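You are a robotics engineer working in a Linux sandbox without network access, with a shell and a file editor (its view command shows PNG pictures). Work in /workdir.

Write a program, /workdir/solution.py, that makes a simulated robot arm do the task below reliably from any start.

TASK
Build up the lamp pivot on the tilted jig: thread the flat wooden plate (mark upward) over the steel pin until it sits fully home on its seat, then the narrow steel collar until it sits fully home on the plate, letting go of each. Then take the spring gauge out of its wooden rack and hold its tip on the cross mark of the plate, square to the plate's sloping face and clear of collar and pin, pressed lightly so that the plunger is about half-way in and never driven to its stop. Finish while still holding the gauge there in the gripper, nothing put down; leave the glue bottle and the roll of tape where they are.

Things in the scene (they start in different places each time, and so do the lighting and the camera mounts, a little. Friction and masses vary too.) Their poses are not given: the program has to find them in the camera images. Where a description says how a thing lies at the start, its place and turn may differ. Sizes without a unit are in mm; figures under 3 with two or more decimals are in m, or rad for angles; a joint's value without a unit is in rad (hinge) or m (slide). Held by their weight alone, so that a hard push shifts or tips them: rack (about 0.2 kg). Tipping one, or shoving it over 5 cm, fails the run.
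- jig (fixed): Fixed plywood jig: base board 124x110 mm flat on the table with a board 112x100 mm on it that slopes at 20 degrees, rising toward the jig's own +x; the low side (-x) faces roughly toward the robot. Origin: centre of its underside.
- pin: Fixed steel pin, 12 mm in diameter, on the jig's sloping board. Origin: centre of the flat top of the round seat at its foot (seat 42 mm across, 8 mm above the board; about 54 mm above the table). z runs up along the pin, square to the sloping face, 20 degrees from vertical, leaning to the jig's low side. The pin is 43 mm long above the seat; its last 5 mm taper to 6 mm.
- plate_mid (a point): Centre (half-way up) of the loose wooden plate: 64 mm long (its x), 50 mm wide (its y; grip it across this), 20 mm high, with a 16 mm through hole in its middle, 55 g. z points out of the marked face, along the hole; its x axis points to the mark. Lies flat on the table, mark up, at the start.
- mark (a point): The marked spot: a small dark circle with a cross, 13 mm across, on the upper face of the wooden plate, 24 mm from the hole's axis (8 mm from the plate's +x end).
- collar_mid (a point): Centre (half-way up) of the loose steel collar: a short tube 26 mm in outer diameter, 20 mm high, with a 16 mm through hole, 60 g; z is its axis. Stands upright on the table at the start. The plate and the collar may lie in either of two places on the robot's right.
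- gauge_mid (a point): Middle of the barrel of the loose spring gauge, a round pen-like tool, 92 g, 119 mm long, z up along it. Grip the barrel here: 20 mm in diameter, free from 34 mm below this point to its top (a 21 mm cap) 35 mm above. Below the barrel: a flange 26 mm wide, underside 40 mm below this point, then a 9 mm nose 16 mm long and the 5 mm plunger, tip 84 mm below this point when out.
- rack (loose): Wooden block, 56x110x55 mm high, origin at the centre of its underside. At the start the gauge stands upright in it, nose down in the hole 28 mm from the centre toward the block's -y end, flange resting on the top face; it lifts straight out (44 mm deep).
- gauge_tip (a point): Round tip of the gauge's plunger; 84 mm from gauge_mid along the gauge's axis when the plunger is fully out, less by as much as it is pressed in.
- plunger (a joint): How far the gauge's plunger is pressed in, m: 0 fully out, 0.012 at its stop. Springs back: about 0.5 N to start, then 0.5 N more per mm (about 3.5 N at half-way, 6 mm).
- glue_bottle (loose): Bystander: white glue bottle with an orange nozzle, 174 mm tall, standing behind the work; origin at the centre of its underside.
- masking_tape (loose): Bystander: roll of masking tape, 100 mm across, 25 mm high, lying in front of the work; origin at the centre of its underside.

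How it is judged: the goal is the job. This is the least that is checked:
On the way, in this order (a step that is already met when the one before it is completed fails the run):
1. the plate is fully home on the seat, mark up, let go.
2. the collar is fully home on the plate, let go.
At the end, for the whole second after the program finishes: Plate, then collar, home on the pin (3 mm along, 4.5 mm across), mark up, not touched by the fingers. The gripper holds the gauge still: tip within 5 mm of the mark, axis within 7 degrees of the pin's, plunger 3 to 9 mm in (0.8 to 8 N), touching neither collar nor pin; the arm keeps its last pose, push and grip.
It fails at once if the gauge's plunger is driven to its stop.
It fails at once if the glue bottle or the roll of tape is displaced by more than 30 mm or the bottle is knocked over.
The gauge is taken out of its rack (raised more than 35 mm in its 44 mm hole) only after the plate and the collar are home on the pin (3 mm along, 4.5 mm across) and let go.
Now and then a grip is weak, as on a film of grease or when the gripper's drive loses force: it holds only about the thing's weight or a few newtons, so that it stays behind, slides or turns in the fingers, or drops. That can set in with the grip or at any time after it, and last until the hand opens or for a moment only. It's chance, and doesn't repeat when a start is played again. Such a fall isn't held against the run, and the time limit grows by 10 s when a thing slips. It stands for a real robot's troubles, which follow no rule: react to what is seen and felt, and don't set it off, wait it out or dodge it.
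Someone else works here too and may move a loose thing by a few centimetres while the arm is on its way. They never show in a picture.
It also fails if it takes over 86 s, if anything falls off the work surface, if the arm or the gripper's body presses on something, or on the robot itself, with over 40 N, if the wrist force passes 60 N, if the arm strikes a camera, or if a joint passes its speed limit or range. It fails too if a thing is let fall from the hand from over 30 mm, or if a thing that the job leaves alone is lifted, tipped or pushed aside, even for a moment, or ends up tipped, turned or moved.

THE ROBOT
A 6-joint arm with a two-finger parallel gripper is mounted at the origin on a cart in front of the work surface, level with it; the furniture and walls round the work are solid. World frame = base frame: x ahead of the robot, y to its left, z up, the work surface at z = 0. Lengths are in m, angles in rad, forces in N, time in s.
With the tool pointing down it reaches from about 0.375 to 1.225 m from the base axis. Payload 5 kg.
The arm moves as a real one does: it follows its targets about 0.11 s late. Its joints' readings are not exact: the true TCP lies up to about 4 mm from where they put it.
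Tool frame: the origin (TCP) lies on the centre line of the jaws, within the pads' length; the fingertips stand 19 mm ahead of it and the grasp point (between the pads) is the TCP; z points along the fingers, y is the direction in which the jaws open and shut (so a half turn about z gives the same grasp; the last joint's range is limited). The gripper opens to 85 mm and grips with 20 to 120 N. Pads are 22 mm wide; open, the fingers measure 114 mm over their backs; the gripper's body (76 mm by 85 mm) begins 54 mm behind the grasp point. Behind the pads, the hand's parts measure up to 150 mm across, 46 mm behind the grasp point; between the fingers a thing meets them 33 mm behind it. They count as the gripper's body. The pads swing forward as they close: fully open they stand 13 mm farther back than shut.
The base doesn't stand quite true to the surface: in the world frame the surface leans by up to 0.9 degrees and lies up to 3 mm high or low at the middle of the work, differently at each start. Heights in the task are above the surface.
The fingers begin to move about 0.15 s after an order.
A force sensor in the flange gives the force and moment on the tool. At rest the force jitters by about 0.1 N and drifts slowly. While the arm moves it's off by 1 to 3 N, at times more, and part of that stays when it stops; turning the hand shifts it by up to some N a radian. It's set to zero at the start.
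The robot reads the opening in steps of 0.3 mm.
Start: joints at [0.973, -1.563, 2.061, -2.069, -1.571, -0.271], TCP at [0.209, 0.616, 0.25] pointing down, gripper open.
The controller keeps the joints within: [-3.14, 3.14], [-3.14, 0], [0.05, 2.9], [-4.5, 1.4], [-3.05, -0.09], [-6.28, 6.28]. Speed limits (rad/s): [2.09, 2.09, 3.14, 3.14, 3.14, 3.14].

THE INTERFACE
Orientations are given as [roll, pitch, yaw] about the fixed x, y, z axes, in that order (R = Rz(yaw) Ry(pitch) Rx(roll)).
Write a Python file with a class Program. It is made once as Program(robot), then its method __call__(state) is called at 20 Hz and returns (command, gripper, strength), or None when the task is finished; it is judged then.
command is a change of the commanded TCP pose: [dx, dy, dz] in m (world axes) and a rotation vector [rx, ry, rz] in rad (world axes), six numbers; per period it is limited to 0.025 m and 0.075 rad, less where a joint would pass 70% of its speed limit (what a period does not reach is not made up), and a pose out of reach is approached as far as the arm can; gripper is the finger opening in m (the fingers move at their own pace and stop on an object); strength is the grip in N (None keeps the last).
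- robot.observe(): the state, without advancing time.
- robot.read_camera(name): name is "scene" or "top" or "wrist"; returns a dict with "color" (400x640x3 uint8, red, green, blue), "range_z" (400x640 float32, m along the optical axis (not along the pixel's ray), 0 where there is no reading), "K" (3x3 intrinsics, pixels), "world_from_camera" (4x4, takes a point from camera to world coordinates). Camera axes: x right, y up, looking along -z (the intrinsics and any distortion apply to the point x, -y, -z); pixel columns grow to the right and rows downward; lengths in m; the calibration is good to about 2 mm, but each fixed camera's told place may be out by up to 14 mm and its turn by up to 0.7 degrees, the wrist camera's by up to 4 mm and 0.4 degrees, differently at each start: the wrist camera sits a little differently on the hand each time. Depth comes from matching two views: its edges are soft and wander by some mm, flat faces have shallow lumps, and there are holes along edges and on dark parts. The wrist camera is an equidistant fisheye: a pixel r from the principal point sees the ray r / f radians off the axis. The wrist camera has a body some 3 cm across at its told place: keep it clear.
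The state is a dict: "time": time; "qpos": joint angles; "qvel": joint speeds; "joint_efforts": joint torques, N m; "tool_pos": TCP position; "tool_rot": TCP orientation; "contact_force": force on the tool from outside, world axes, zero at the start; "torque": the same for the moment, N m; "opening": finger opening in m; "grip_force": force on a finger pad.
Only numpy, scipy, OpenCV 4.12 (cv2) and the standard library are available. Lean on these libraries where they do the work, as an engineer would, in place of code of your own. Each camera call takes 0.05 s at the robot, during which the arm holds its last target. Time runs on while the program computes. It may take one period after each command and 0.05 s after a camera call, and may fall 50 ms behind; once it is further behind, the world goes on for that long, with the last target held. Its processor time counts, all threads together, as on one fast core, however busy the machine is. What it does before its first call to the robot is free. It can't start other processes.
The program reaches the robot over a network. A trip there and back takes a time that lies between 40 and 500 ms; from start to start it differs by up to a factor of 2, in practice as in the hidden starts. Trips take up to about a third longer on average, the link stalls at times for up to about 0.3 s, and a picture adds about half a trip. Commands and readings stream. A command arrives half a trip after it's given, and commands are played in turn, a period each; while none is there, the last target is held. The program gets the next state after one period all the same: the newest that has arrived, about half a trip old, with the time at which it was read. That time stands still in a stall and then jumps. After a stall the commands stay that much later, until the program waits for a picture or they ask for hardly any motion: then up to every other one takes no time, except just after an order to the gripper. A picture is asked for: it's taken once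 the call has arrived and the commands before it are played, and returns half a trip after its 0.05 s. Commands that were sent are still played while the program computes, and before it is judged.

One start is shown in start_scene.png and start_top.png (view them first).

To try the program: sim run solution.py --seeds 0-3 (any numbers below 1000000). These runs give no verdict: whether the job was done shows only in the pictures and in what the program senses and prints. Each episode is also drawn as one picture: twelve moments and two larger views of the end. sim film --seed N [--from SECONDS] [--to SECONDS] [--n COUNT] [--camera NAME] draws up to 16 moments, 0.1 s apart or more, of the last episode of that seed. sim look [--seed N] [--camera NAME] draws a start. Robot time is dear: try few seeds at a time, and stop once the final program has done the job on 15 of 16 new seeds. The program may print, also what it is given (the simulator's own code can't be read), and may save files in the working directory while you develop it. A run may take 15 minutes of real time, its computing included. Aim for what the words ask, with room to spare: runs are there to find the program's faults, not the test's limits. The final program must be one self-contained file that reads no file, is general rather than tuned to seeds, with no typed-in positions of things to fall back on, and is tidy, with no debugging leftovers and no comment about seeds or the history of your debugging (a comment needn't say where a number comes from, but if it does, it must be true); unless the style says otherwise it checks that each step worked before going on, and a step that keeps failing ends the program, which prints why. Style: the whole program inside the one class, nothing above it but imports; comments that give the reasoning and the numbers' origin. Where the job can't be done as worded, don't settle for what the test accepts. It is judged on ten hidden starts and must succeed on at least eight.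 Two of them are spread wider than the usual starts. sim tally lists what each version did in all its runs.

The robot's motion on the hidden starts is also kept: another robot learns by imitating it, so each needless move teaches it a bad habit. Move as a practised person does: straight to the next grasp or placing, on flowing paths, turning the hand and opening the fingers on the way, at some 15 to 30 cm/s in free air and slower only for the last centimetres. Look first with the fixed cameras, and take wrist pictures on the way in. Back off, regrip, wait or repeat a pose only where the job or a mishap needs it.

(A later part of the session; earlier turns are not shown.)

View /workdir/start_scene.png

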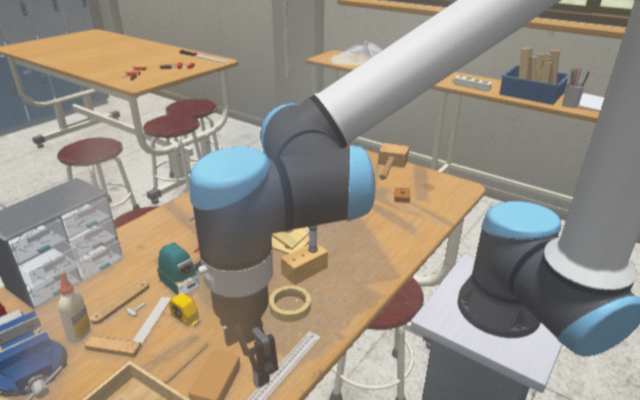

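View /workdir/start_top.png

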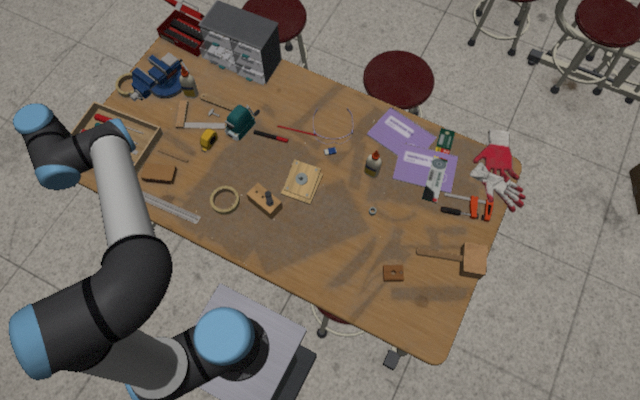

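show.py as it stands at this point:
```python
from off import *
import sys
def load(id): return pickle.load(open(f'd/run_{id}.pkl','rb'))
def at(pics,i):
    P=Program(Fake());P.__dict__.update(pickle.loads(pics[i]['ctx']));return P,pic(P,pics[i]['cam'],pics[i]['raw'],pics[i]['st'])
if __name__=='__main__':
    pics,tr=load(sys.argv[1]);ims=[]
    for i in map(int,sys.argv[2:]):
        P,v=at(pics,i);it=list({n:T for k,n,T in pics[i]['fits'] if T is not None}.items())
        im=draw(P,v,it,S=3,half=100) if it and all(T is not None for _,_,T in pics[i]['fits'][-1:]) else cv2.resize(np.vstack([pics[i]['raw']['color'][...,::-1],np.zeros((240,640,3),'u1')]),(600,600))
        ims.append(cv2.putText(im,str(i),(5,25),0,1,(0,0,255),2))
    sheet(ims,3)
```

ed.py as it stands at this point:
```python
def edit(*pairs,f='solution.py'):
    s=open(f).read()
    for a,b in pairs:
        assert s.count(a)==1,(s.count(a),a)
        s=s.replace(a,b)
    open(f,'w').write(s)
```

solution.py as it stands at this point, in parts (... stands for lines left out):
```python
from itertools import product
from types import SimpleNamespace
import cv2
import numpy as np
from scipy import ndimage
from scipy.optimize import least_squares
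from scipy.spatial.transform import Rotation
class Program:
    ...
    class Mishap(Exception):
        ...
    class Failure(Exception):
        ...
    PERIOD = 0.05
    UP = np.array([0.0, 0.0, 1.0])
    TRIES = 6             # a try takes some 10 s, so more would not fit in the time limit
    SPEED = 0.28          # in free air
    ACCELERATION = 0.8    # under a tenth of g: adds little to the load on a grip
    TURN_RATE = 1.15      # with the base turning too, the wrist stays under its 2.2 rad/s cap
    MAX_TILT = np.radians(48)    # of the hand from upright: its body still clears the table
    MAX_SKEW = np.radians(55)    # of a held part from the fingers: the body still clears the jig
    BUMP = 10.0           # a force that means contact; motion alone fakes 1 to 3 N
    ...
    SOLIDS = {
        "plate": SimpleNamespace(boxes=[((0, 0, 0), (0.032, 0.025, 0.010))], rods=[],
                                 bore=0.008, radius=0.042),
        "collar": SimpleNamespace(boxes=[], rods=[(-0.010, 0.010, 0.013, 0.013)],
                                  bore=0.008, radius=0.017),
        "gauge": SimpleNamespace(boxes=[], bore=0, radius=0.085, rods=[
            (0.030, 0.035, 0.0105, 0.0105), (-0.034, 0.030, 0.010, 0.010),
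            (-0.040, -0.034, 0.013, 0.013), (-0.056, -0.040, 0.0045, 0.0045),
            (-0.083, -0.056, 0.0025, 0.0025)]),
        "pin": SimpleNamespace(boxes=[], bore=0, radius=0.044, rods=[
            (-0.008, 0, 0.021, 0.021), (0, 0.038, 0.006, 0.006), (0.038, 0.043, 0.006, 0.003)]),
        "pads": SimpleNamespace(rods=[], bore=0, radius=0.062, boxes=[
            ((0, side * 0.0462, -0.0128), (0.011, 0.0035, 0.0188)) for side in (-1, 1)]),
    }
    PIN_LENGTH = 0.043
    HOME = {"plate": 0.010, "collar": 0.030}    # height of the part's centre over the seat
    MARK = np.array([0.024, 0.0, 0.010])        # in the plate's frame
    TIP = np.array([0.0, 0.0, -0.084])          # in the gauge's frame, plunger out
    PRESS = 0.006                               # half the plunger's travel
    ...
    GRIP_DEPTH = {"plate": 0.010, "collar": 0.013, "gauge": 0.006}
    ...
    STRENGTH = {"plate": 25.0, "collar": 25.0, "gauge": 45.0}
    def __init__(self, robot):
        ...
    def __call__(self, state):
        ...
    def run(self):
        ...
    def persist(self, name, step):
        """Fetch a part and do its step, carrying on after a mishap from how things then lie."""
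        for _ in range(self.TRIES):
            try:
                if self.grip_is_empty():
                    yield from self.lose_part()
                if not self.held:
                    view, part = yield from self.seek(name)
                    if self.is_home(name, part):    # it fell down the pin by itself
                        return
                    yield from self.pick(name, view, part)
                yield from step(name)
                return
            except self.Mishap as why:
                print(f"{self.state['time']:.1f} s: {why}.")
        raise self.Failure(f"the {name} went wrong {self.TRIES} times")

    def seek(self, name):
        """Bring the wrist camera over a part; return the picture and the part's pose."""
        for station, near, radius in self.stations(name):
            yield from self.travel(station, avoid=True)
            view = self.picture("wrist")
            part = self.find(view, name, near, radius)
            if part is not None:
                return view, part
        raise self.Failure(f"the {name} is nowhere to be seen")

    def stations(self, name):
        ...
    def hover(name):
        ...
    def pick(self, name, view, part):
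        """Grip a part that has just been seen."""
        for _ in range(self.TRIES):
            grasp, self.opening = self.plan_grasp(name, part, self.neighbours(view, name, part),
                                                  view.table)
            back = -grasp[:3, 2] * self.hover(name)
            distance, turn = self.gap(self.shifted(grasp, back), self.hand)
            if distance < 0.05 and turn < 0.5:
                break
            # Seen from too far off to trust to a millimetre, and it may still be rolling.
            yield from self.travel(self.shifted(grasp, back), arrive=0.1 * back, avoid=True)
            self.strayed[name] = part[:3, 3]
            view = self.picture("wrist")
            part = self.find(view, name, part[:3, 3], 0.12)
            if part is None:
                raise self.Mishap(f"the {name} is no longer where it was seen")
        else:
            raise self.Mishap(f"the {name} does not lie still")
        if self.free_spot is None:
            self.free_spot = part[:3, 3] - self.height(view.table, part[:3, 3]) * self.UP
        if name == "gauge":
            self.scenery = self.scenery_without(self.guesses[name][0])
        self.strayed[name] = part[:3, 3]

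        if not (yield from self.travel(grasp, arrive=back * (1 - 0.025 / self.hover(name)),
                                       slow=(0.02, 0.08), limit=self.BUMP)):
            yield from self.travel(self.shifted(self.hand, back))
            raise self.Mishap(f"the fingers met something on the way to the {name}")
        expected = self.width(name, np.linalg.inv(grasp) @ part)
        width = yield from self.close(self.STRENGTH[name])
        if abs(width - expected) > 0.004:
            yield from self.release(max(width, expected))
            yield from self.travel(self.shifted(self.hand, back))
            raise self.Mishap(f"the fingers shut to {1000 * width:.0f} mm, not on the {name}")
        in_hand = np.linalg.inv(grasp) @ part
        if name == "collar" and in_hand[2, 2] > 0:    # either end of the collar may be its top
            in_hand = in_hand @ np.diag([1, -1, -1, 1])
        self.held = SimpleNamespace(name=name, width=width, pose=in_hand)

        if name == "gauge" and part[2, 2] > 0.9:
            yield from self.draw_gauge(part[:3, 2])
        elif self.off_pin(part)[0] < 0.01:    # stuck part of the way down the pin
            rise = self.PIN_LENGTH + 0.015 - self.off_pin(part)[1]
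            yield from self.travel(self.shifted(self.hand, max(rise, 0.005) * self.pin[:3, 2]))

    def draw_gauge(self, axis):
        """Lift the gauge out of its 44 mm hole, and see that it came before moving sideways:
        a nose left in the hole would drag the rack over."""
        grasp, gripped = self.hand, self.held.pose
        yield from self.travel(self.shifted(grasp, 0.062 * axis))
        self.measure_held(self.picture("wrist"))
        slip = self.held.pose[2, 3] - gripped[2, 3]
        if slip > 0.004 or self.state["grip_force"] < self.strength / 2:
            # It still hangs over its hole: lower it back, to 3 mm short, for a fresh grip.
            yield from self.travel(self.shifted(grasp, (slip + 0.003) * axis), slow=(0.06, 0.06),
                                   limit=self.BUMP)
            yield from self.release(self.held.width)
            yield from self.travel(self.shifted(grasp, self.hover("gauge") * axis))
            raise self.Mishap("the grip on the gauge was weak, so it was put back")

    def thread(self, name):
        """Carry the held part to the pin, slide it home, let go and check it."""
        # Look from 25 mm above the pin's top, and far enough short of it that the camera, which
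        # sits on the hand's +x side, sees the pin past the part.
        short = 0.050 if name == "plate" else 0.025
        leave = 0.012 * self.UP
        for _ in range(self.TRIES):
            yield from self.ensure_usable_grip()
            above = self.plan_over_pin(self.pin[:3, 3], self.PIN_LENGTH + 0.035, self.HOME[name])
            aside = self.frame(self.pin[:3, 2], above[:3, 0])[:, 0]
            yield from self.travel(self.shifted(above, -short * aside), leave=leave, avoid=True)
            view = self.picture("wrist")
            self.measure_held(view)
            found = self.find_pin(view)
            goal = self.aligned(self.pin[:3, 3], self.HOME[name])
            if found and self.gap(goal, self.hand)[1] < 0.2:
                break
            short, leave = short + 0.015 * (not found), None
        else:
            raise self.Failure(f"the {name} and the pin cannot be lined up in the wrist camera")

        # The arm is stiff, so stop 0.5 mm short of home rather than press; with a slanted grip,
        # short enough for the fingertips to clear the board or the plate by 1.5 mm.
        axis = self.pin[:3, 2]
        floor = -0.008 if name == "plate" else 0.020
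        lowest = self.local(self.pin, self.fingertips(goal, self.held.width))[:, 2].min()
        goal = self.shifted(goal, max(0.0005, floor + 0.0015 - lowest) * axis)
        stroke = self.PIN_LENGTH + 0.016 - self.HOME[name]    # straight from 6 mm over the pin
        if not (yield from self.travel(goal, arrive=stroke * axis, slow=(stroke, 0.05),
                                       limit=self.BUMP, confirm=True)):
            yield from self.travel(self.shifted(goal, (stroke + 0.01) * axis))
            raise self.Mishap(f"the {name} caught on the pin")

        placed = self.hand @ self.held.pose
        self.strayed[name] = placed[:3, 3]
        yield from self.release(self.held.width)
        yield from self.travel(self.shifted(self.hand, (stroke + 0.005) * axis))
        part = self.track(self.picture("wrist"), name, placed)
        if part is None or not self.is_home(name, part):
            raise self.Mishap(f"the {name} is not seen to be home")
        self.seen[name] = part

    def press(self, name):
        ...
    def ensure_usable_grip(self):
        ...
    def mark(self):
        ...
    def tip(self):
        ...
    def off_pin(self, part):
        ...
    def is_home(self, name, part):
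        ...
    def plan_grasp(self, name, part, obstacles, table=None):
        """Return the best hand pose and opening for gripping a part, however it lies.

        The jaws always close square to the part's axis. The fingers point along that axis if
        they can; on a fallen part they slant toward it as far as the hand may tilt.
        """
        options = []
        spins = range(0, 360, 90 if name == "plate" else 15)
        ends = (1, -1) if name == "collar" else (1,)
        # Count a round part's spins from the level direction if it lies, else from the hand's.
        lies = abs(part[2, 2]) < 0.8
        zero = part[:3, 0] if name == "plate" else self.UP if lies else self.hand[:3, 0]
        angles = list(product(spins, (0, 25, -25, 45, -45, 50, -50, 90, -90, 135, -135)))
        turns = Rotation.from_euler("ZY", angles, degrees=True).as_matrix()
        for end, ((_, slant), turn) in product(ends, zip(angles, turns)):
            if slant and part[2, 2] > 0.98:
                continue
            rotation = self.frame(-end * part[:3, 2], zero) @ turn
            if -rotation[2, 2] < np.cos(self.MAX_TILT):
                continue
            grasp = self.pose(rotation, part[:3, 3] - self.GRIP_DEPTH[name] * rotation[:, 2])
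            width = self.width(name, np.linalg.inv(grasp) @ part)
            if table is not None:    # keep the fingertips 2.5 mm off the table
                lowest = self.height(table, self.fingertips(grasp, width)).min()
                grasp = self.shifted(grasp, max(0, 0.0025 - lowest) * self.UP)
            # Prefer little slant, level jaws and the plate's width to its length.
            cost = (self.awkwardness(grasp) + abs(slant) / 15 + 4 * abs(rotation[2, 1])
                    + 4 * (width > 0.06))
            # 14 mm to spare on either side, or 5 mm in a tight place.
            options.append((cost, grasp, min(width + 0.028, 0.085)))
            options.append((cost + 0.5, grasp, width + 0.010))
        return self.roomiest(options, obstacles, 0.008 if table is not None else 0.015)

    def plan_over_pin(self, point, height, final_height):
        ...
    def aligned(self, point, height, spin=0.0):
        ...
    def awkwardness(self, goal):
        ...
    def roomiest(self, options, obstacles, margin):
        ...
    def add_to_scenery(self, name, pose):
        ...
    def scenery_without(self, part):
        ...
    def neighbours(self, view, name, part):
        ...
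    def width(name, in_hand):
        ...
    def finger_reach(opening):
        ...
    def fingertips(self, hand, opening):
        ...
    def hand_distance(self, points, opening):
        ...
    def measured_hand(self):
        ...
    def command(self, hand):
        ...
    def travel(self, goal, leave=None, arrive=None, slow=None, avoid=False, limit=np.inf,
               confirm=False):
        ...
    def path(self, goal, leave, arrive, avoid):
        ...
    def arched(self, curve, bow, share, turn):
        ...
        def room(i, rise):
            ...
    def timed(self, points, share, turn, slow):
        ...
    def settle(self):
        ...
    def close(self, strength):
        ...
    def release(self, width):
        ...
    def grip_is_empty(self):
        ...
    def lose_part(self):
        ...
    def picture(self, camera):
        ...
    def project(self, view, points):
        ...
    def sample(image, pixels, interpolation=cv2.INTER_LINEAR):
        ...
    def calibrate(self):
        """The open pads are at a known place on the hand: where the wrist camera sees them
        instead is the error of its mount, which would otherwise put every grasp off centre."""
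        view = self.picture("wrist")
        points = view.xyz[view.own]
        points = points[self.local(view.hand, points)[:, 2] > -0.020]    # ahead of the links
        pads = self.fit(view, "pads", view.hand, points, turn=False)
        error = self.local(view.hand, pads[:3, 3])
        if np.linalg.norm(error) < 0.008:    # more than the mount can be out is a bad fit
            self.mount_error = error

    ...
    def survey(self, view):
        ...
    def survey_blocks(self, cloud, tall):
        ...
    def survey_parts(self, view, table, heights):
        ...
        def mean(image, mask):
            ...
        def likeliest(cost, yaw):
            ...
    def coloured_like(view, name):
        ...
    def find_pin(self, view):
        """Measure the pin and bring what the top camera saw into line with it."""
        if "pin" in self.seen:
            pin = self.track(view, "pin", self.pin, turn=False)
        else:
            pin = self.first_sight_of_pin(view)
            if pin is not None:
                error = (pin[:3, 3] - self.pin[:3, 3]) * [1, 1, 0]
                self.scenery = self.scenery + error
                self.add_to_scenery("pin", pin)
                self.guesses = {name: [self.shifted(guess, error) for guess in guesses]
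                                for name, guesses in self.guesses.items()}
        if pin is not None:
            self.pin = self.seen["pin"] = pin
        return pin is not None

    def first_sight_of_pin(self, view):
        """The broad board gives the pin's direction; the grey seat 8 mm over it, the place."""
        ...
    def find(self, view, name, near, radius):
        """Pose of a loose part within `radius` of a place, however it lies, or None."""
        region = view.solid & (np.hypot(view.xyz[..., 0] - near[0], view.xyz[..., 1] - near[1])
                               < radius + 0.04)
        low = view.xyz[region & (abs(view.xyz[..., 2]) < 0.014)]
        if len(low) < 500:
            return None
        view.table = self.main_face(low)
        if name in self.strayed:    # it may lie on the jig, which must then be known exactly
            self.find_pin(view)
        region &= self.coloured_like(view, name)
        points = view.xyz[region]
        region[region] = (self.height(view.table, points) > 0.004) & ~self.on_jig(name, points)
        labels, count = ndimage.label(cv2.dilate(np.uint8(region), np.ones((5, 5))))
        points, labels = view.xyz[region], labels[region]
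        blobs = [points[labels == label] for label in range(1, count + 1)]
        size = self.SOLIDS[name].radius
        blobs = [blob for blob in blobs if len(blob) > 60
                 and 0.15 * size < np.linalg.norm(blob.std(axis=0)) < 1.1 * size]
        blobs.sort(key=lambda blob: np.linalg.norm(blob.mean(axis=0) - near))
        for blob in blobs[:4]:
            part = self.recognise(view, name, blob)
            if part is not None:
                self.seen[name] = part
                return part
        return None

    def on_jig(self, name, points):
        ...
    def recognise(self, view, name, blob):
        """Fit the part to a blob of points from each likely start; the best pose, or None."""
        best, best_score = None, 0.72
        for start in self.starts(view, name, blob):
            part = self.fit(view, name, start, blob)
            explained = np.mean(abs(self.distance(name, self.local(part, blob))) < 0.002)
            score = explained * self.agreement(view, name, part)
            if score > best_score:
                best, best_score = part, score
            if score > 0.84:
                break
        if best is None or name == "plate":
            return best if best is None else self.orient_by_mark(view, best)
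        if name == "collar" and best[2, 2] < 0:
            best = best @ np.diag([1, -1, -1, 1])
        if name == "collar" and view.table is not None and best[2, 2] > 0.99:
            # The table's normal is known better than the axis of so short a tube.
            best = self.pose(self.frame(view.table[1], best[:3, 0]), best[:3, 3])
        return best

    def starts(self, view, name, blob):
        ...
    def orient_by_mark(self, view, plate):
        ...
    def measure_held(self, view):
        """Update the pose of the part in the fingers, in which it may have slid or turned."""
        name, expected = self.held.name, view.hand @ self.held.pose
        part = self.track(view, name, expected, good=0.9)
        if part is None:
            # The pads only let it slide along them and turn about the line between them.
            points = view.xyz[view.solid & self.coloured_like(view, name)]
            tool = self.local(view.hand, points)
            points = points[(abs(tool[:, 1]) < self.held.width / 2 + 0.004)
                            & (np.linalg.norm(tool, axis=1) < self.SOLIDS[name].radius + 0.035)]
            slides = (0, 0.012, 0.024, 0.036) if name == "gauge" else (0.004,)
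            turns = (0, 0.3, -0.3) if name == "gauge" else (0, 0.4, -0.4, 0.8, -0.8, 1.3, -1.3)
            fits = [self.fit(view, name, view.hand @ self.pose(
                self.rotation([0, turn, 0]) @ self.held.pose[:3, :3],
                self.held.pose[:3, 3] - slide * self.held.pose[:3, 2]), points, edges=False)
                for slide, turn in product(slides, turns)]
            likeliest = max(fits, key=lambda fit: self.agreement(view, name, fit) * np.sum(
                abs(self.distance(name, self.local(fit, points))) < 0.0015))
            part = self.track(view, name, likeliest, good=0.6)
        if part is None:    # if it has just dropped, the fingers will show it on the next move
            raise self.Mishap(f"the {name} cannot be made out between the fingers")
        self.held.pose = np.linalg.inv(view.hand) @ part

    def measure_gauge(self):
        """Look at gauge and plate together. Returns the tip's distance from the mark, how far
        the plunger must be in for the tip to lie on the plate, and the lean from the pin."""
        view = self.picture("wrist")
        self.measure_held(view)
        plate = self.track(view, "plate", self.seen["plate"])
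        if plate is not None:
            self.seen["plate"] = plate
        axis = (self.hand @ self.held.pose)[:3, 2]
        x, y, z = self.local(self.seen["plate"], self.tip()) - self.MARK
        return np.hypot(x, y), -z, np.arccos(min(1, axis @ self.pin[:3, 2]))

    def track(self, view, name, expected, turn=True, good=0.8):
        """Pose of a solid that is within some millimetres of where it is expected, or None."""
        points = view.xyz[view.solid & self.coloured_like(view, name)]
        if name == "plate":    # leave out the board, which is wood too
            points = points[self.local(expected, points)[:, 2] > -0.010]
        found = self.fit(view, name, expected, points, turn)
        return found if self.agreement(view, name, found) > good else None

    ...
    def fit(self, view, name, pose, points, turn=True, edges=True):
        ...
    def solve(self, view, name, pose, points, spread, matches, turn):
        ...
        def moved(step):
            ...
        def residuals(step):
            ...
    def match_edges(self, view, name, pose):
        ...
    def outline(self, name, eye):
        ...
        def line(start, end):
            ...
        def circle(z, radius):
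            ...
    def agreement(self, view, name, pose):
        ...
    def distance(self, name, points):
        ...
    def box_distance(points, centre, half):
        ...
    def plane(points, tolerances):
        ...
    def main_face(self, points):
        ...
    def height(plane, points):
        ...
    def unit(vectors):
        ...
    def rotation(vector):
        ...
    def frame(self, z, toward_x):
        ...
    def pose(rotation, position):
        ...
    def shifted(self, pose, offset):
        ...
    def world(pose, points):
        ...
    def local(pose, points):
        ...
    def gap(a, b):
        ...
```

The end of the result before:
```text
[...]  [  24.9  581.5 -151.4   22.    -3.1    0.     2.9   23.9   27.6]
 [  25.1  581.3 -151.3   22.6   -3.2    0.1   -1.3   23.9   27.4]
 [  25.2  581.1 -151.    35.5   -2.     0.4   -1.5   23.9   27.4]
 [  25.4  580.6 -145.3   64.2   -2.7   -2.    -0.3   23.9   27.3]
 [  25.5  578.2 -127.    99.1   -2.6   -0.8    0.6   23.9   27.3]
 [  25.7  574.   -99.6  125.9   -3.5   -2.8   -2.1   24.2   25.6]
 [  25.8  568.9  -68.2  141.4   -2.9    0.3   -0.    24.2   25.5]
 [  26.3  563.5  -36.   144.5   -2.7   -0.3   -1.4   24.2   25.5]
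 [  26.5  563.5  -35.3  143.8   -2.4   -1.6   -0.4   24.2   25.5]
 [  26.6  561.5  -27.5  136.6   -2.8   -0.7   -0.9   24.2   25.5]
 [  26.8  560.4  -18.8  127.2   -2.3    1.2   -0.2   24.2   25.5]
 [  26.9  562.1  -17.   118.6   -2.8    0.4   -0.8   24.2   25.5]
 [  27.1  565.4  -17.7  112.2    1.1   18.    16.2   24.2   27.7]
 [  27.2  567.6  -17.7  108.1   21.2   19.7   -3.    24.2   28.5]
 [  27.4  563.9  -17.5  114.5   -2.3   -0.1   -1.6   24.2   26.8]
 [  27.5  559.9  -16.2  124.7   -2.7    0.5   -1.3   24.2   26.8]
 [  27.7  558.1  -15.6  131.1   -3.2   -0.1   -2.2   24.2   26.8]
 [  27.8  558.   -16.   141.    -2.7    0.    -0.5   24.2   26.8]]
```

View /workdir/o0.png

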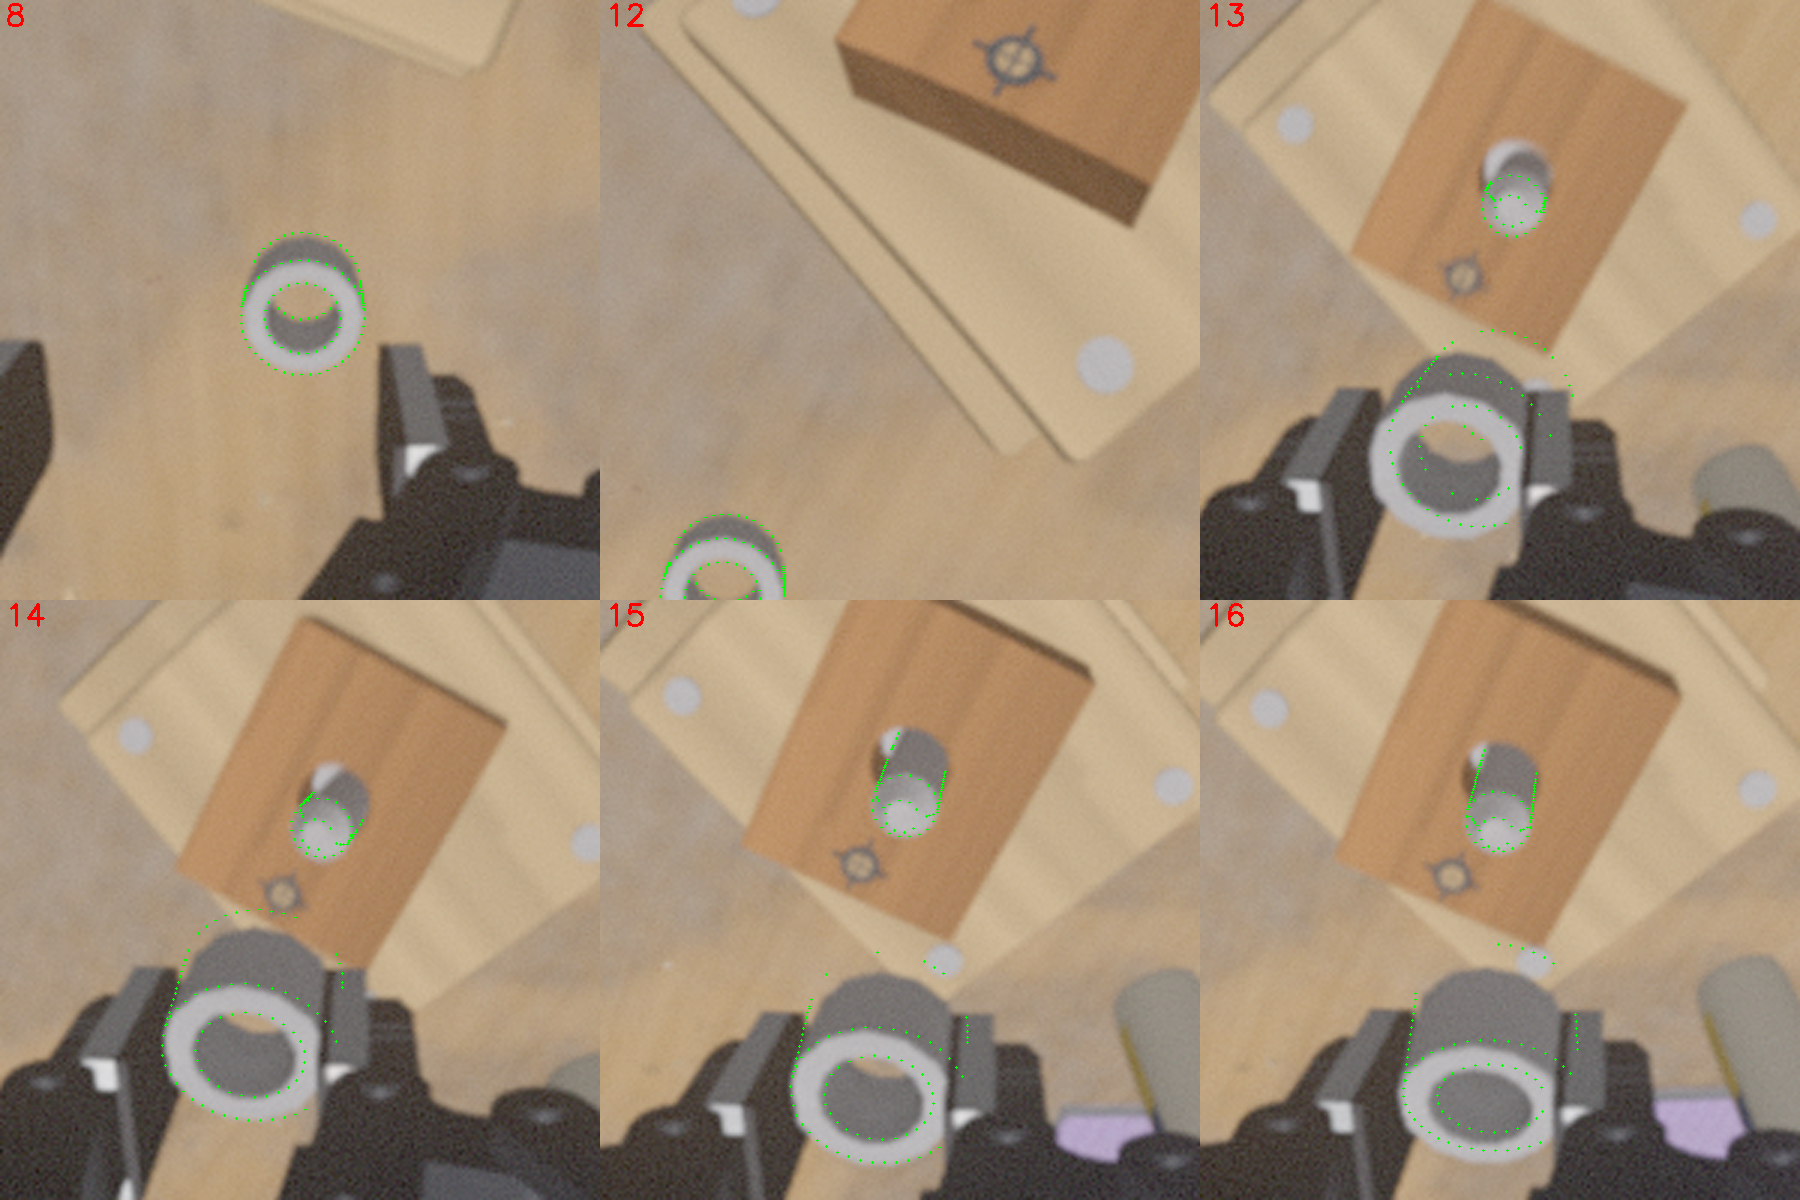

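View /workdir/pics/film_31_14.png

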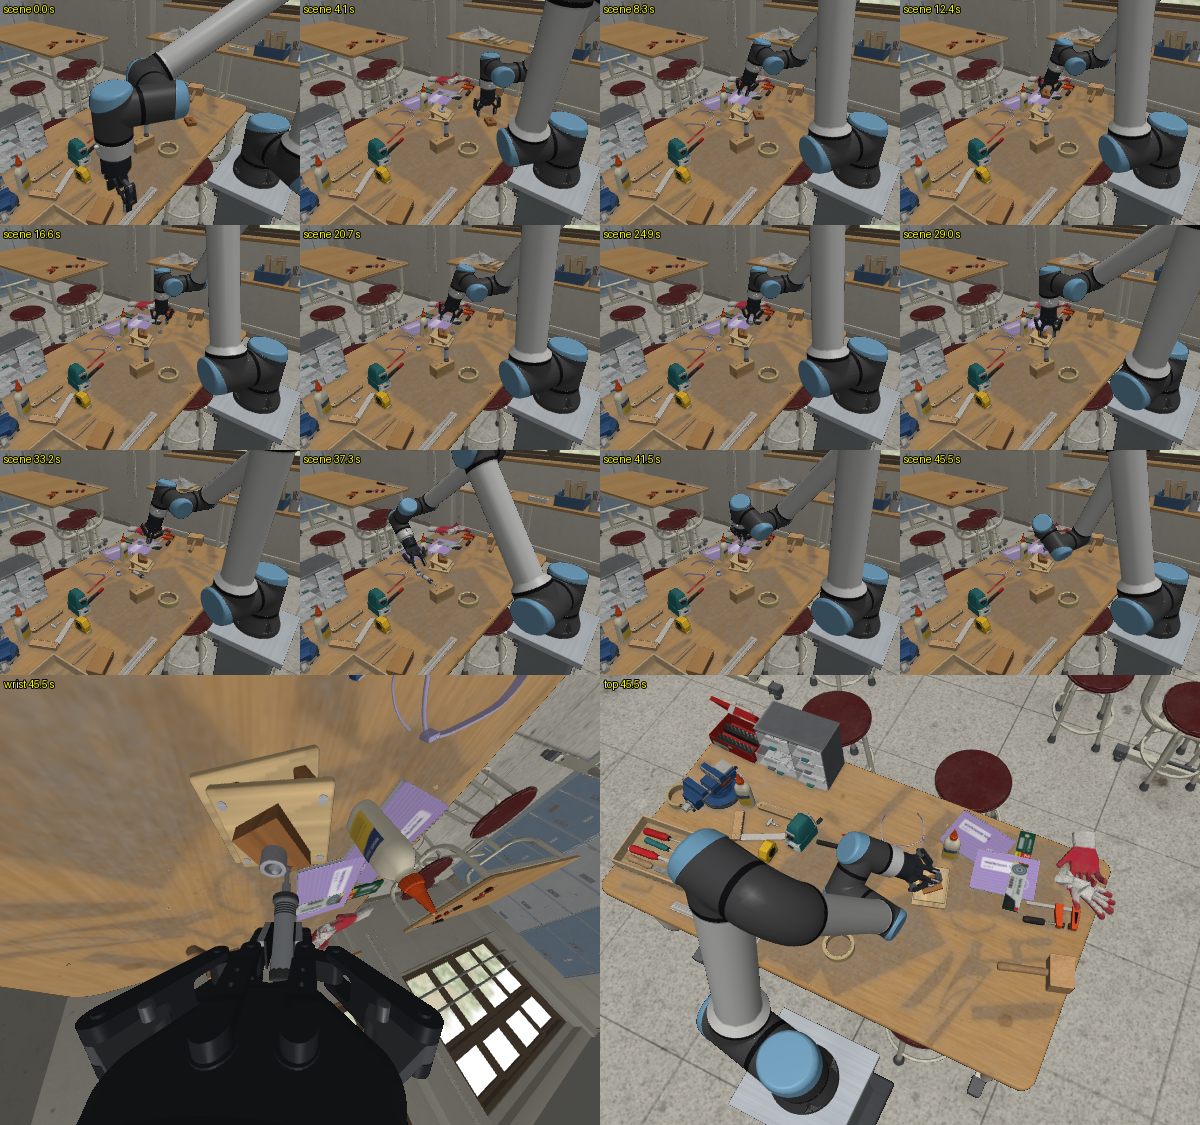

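```bash
cd /workdir; cat > t5.py <<'E'
from show import *
np.set_printoptions(precision=1)
ims=[]
for f in sorted(glob.glob('d/run_*')):
    pics,tr=pickle.load(open(f,'rb'));P,v=at(pics,1);P.calibrate();old=pickle.loads(pics[2]['ctx'])['mount_error']
    q=P.local(v.hand,v.xyz[(v.own|v.solid)&(v.depth<.17)]);q=q[(q[:,2]>-.02)&(q[:,2]<.02)]
    a,b=np.percentile(q[q[:,1]>0,1],10),np.percentile(q[q[:,1]<0,1],90)
    print(f,old*1e3,P.mount_error*1e3,'x %.1f y %.1f gap %.1f z %.1f'%(np.percentile(q[:,0],90)*1e3-11,(a+b)*500,(a-b)*1e3,np.percentile(q[:,2],99.5)*1e3),len(q),pics[1]['st']['opening'],np.unique(tr[tr[:,11]>24,10]*1e3))
    if '19195' in f or '83913' in f: ims.append(draw(P,v,[('pads',v.hand@P.pose(np.eye(3),P.mount_error))],S=5,half=170)[650:1300])
sheet(ims,1)
E
python3 t5.py
```

View /workdir/o0.png

```text
d/run_10679.pkl [ 2.2 -0.  -0.8] [ 2.2 -0.  -0.8] x 2.1 y 0.0 gap 84.6 z -1.1 1237 0.085408 [19.  24.8 49.2]
d/run_19195.pkl [2.  3.1 0. ] [2.  3.1 0. ] x 1.3 y -3.4 gap 84.9 z 0.4 1531 0.085408 [23.9 24.2 49.2 49.5]
d/run_34262.pkl [ 1.   0.1 -2.7] [ 0.8  0.1 -2.1] x 0.7 y 0.3 gap 85.2 z 2.3 1399 0.085408 [19.  25.3 49.5]
d/run_49477.pkl [0.6 1.2 0.3] [0.6 1.2 0.3] x 0.5 y 1.3 gap 84.9 z 0.3 1138 0.085408 [19.  24.8 25.  49.2]
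d/run_55536.pkl [-1.8 -2.4 -0.2] [-1.8 -2.4 -0.2] x -1.7 y -2.2 gap 84.9 z 4.9 1641 0.085408 [19.  25.3 49.5]
d/run_59189.pkl [-1.3  1.3 -2.4] [-1.6  1.3 -1.7] x -1.6 y 1.5 gap 85.0 z 1.9 1454 0.085408 [19.  24.2 49.5]
d/run_62288.pkl [-0.5 -2.5 -2. ] [-0.7 -2.5 -1.3] x -0.7 y -2.4 gap 84.6 z 2.2 1426 0.085408 [18.8 19.  24.8 49.5]
d/run_65771.pkl [ 3.7  0.8 -1. ] [ 3.4  0.8 -0.7] x 3.3 y 1.1 gap 85.2 z 5.7 1635 0.085408 [19.  25.3 49.5]
d/run_67892.pkl [ 0.6  2.1 -1.6] [ 0.6  2.1 -1.6] x 0.5 y 2.2 gap 84.9 z 1.7 1560 0.085408 [19.  24.5 49.5]
d/run_75594.pkl [-2.4  0.5 -0.6] [-2.4  0.5 -0.6] x -2.4 y 0.6 gap 84.8 z 3.0 1749 0.085408 [19.  25.3 49.5]
d/run_83399.pkl [ 0.1 -1.4 -2. ] [-0.2 -1.4 -1.4] x -0.3 y -1.2 gap 84.9 z 2.4 1423 0.085408 [19.  23.9 24.2 24.5 49.5]
d/run_83913.pkl [-1.2  0.8 -1.2] [-1.2  0.8 -1.2] x -1.3 y 1.1 gap 85.3 z 2.4 1566 0.085408 [18.  19.  24.2 24.8 49.5]
d/run_84118.pkl [ 0.9  1.5 -2.2] [ 0.6  1.6 -1.7] x 0.5 y 1.7 gap 84.9 z 1.9 1688 0.085408 [19.  25.  25.3 49.5]
d/run_86227.pkl [-2.6  1.  -0.7] [-2.6  1.  -0.7] x -2.7 y 1.2 gap 85.0 z 4.5 1487 0.085408 [19.  25.  49.5]
d/run_86456.pkl [ 1.4  0.  -0. ] [ 1.4  0.  -0. ] x 1.4 y 0.2 gap 84.8 z 5.7 1856 0.085408 [18.8 19.  24.2 49.5]
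d/run_91347.pkl [ 0.6 -1.2 -1.3] [ 0.6 -1.2 -1.3] x 0.6 y -1.0 gap 85.0 z 1.9 1536 0.085408 [19.  25.3 49.5]
```

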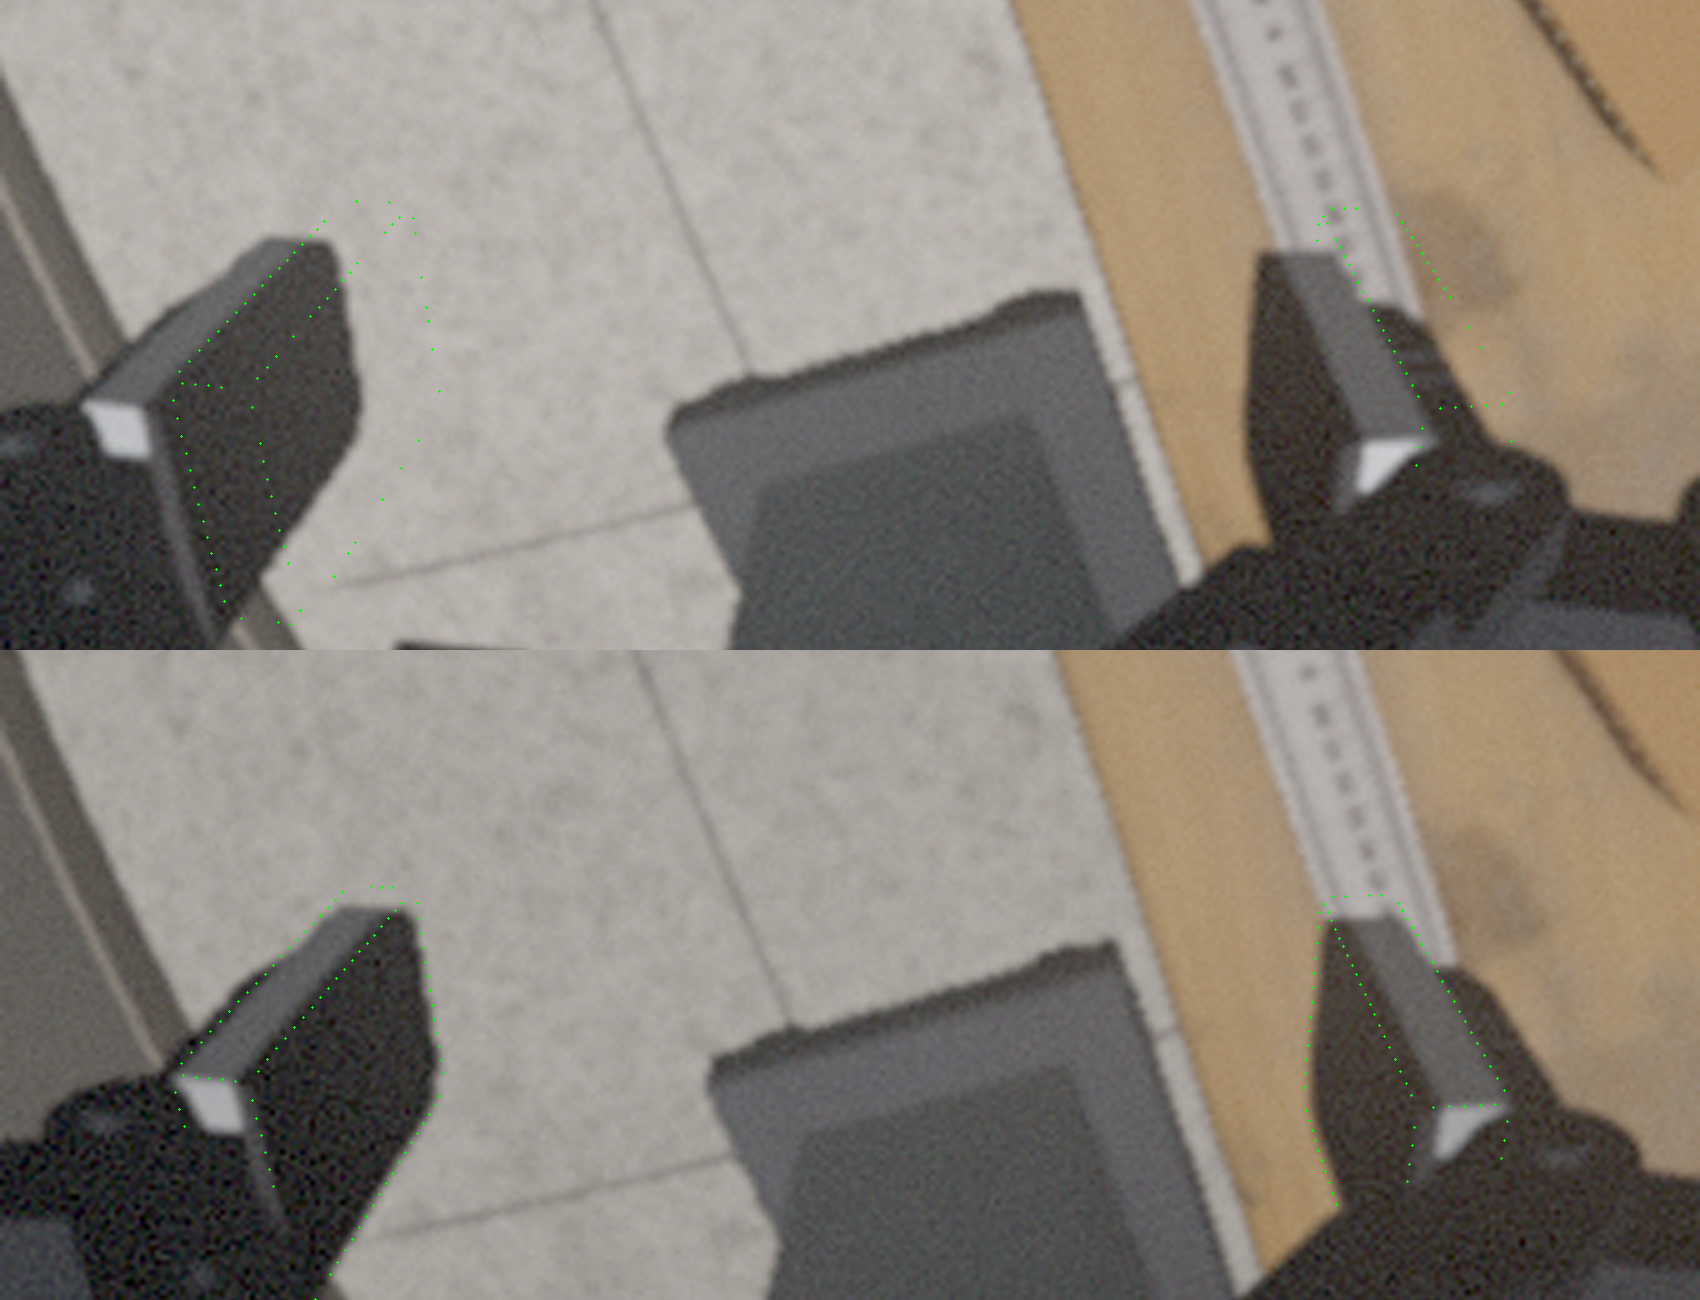

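```bash
cd /workdir; export OMP_NUM_THREADS=1 OPENBLAS_NUM_THREADS=1; python3 - <<'E'
from ed import edit
edit(("""        points = view.xyz[view.own]
        points = points[self.local(view.hand, points)[:, 2] > -0.020]    # ahead of the links
        pads = self.fit(view, "pads", view.hand, points, turn=False)
        error = self.local(view.hand, pads[:3, 3])
        if np.linalg.norm(error) < 0.008:    # more than the mount can be out is a bad fit
            self.mount_error = error
""","""        points = self.local(view.hand, view.xyz[view.own | view.solid])
        points = points[(abs(points) < [0.03, 0.07, 0.02]).all(axis=1)]    # ahead of the links
        x, y, _ = points.T
        if min(np.sum(y > 0), np.sum(y < 0)) < 50:
            raise self.Failure("the wrist camera does not show both fingers")
        # A pad is so thin that the fit could settle on its wrong face: start it from the inner
        # faces and from the edge toward the camera, which is 11 mm from the centre line.
        rough = np.array([np.percentile(x, 90) - 0.011,
                          (np.percentile(y[y > 0], 10) + np.percentile(y[y < 0], 90)) / 2, 0])
        pads = self.fit(view, "pads", view.hand @ self.pose(np.eye(3), rough),
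                        self.world(view.hand, points), turn=False)
        fine = self.local(view.hand, pads[:3, 3])
        self.mount_error = fine if (abs(fine - rough) < [0.0015, 0.0015, 0.005]).all() else rough
"""),
("part = self.track(view, name, likeliest, good=0.6)","part = self.track(view, name, likeliest, good=0.85)"),
("self.track(view, name, expected, good=0.9)","self.track(view, name, expected, good=0.95)"),
("turn=True, good=0.8)","turn=True, good=0.7)"),
("None, 0.72","None, 0.65"),
("""        if "pin" in self.seen:
            pin = self.track(view, "pin", self.pin, turn=False)
        else:
            pin = self.first_sight_of_pin(view)
            if pin is not None:
                error = (pin[:3, 3] - self.pin[:3, 3]) * [1, 1, 0]
                self.scenery = self.scenery + error
                self.add_to_scenery("pin", pin)
                self.guesses = {name: [self.shifted(guess, error) for guess in guesses]
                                for name, guesses in self.guesses.items()}
        if pin is not None:
            self.pin = self.seen["pin"] = pin
        return pin is not None

    def first_sight_of_pin(self, view):
""","""        pin = None if "collar" in self.seen else self.find_bare_pin(view)
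        if pin is None and "pin" in self.seen:
            pin = self.track(view, "pin", self.pin, turn=False)
        if pin is None:
            return False
        if "pin" not in self.seen:
            error = (pin[:3, 3] - self.pin[:3, 3]) * [1, 1, 0]
            self.scenery = self.scenery + error
            self.add_to_scenery("pin", pin)
            self.guesses = {name: [self.shifted(guess, error) for guess in guesses]
                            for name, guesses in self.guesses.items()}
        self.pin = self.seen["pin"] = pin
        return True

    def find_bare_pin(self, view):
"""),
("""        plate = self.track(view, "plate", self.seen["plate"])
        if plate is not None:
            self.seen["plate"] = plate
""","""        for spin in (0, 0.2, -0.2, 0.4, -0.4, 0.7, -0.7, 1.1, -1.1):    # a knock may have turned it
            turned = self.seen["plate"] @ self.pose(self.rotation(spin * self.UP), np.zeros(3))
            plate = self.track(view, "plate", turned, good=0.96)
            if plate is not None:
                self.seen["plate"] = plate
                break
"""),
("""        self.measure_held(self.picture("wrist"))
        slip = self.held.pose[2, 3] - gripped[2, 3]
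        if slip > 0.004 or self.state["grip_force"] < self.strength / 2:
            # It still hangs over its hole: lower it back, to 3 mm short, for a fresh grip.
""","""        in_view = self.measure_held(self.picture("wrist"))
        slip = self.held.pose[2, 3] - gripped[2, 3]
        if not in_view or slip > 0.004 or self.state["grip_force"] < self.strength / 2:
            # It still hangs over its hole: lower it back, to 3 mm short, for a fresh grip. Held
            # as lightly as can be, it slides in the fingers should it land sooner.
            self.strength = 20.0
"""),
("""            self.measure_held(view)
            found =""","""            if not self.measure_held(view):
                raise self.Mishap(f"the {name} is not seen between the fingers")
            found ="""),
("""        self.measure_held(view)
        for spin""","""        if not self.measure_held(view):
            raise self.Mishap("the gauge is not seen between the fingers")
        for spin"""),
("""        if part is None:    # if it has just dropped, the fingers will show it on the next move
            raise self.Mishap(f"the {name} cannot be made out between the fingers")
        self.held.pose = np.linalg.inv(view.hand) @ part
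""","""        if part is not None:
            self.held.pose = np.linalg.inv(view.hand) @ part
        return part is not None
"""),
('''in which it may have slid or turned."""
''','''in which it may have slid or turned.
        Returns whether it was seen there."""
        if self.grip_is_empty():
            return False
'''),
("""        for _ in range(self.TRIES):
            grasp, self.opening""","""        drift = 0.0
        for _ in range(self.TRIES):
            grasp, self.opening"""),
("if distance < 0.05 and turn < 0.5:","if distance < 0.055 and turn < 0.6 and drift < 0.008:"),
("""is no longer where it was seen")
""","""is no longer where it was seen")
            drift = np.linalg.norm(part[:3, 3] - self.strayed[name])
"""),
("""            if table is not None:    # keep the fingertips 2.5 mm off the table
                lowest = self.height(table, self.fingertips(grasp, width)).min()
                grasp = self.shifted(grasp, max(0, 0.0025 - lowest) * self.UP)
""","""            least = 0.0    # rise that keeps the fingertips 2.5 mm off the table
            if table is not None:
                least = max(0, 0.0025 - self.height(table, self.fingertips(grasp, width)).min())
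"""),
("""            # 14 mm to spare on either side, or 5 mm in a tight place.
            options.append((cost, grasp, min(width + 0.028, 0.085)))
            options.append((cost + 0.5, grasp, width + 0.010))
""","""            # A part that fell onto something may have to be gripped higher up. The jaws have
            # 14 mm to spare on either side, or 5 mm in a tight place.
            for rise in np.arange(least, max(0.008 * (name in self.strayed), least) + 1e-6, 0.004):
                raised, extra = self.shifted(grasp, rise * self.UP), (rise - least) / 0.002
                options.append((cost + extra, raised, min(width + 0.028, 0.085)))
                options.append((cost + extra + 0.5, raised, width + 0.010))
"""))
E
python3 t5.py | cut -c1-90; cat > t6.py <<'E'
from show import *
import collections
S=collections.defaultdict(list);W=collections.defaultdict(list)
for f in sorted(glob.glob('d/run_*')):
    if '19195' in f: continue
    pics,tr=pickle.load(open(f,'rb'))
    for i in range(2,len(pics)):
        P,v=at(pics,i)
        for k,n,T in pics[i]['fits']:
            if T is None: continue
            key=(k,n,P.held.name if P.held else '-');S[key].append(P.agreement(v,n,T))
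            m=v.solid&(np.linalg.norm(v.xyz-T[:3,3],axis=2)<.06);w=v.warmth[m][abs(P.distance(n,P.local(T,v.xyz[m])))<.001];W[n].append(np.median(w))
            if key[:2]==('find','plate'):
                patch=np.dstack([*np.mgrid[-4:5,-4:5]*.001,np.zeros((9,9))]);e=[P.sample(v.warmth,P.project(v,P.world(T,patch+s))).mean() for s in(P.MARK,P.MARK*[-1,1,1])];W['markratio'].append(e[0]/e[1])
            if key==('track','pin','plate'):
                q=P.local(T,v.xyz[m]);W['board'].append(np.median(v.warmth[m][abs(q[:,2]+.008)<.001]))
for d in S,W:
    for k,x in d.items(): print(k,len(x),np.percentile(x,[0,10,50,100]).round(2))
E
python3 t6.py
```

```text
d/run_10679.pkl [ 2.2 -0.  -0.8] [ 2.2 -0.  -0.8] x 2.1 y 0.0 gap 84.6 z -1.1 1237 0.08540
d/run_19195.pkl [2.  3.1 0. ] [ 1.4 -3.5 -1.9] x 1.3 y -3.4 gap 84.9 z 0.4 1531 0.085408 [
d/run_34262.pkl [ 1.   0.1 -2.7] [ 0.8  0.1 -2.1] x 0.7 y 0.3 gap 85.2 z 2.3 1399 0.085408
d/run_49477.pkl [0.6 1.2 0.3] [ 0.6  1.2 -1.1] x 0.5 y 1.3 gap 84.9 z 0.3 1138 0.085408 [1
d/run_55536.pkl [-1.8 -2.4 -0.2] [-1.7 -2.4 -0.5] x -1.7 y -2.2 gap 84.9 z 4.9 1641 0.0854
d/run_59189.pkl [-1.3  1.3 -2.4] [-1.5  1.3 -1.6] x -1.6 y 1.5 gap 85.0 z 1.9 1454 0.08540
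d/run_62288.pkl [-0.5 -2.5 -2. ] [-0.7 -2.5 -1.5] x -0.7 y -2.4 gap 84.6 z 2.2 1426 0.0854
d/run_65771.pkl [ 3.7  0.8 -1. ] [3.4 0.8 0. ] x 3.3 y 1.1 gap 85.2 z 5.7 1635 0.085408 [1
d/run_67892.pkl [ 0.6  2.1 -1.6] [ 0.7  2.  -2. ] x 0.5 y 2.2 gap 84.9 z 1.7 1560 0.085408
d/run_75594.pkl [-2.4  0.5 -0.6] [-2.4  0.5 -0.6] x -2.4 y 0.6 gap 84.8 z 3.0 1749 0.08540
d/run_83399.pkl [ 0.1 -1.4 -2. ] [-0.2 -1.4 -1.4] x -0.3 y -1.2 gap 84.9 z 2.4 1423 0.0854
d/run_83913.pkl [-1.2  0.8 -1.2] [-1.2  0.8 -1.2] x -1.3 y 1.1 gap 85.3 z 2.4 1566 0.08540
d/run_84118.pkl [ 0.9  1.5 -2.2] [ 0.6  1.5 -1.9] x 0.5 y 1.7 gap 84.9 z 1.9 1688 0.085408
d/run_86227.pkl [-2.6  1.  -0.7] [-2.6  1.1 -0.8] x -2.7 y 1.2 gap 85.0 z 4.5 1487 0.08540
d/run_86456.pkl [ 1.4  0.  -0. ] [ 1.4  0.  -0.3] x 1.4 y 0.2 gap 84.8 z 5.7 1856 0.085408
d/run_91347.pkl [ 0.6 -1.2 -1.3] [ 0.6 -1.1 -1.4] x 0.6 y -1.0 gap 85.0 z 1.9 1536 0.08540
('find', 'plate', '-') 18 [0.99 0.99 1.   1.  ]
('track', 'plate', 'plate') 15 [0.99 0.99 0.99 1.  ]
('track', 'pin', 'plate') 15 [0.95 0.96 0.99 1.  ]
('track', 'plate', '-') 15 [0.98 0.99 0.99 1.  ]
('find', 'collar', '-') 21 [0.9  0.91 0.92 0.97]
('track', 'collar', 'collar') 15 [1. 1. 1. 1.]
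('track', 'pin', 'collar') 15 [0.82 0.89 0.93 0.97]
('track', 'collar', '-') 15 [0.92 0.92 0.95 0.96]
('find', 'gauge', '-') 18 [0.88 0.91 0.93 0.95]
('track', 'gauge', 'gauge') 50 [0.95 0.99 1.   1.  ]
('track', 'plate', 'gauge') 34 [0.98 0.99 0.99 1.  ]
('track', 'pin', '-') 6 [0.82 0.86 0.95 0.99]
plate 82 [0.35 0.36 0.39 0.42]
markratio 18 [0.09 0.51 0.56 0.63]
pin 36 [-0.05 -0.02 -0.    0.03]
board 15 [0.16 0.17 0.19 0.2 ]
collar 51 [-0.03 -0.02 -0.    0.04]
gauge 68 [-0.07 -0.04 -0.02  0.05]
```

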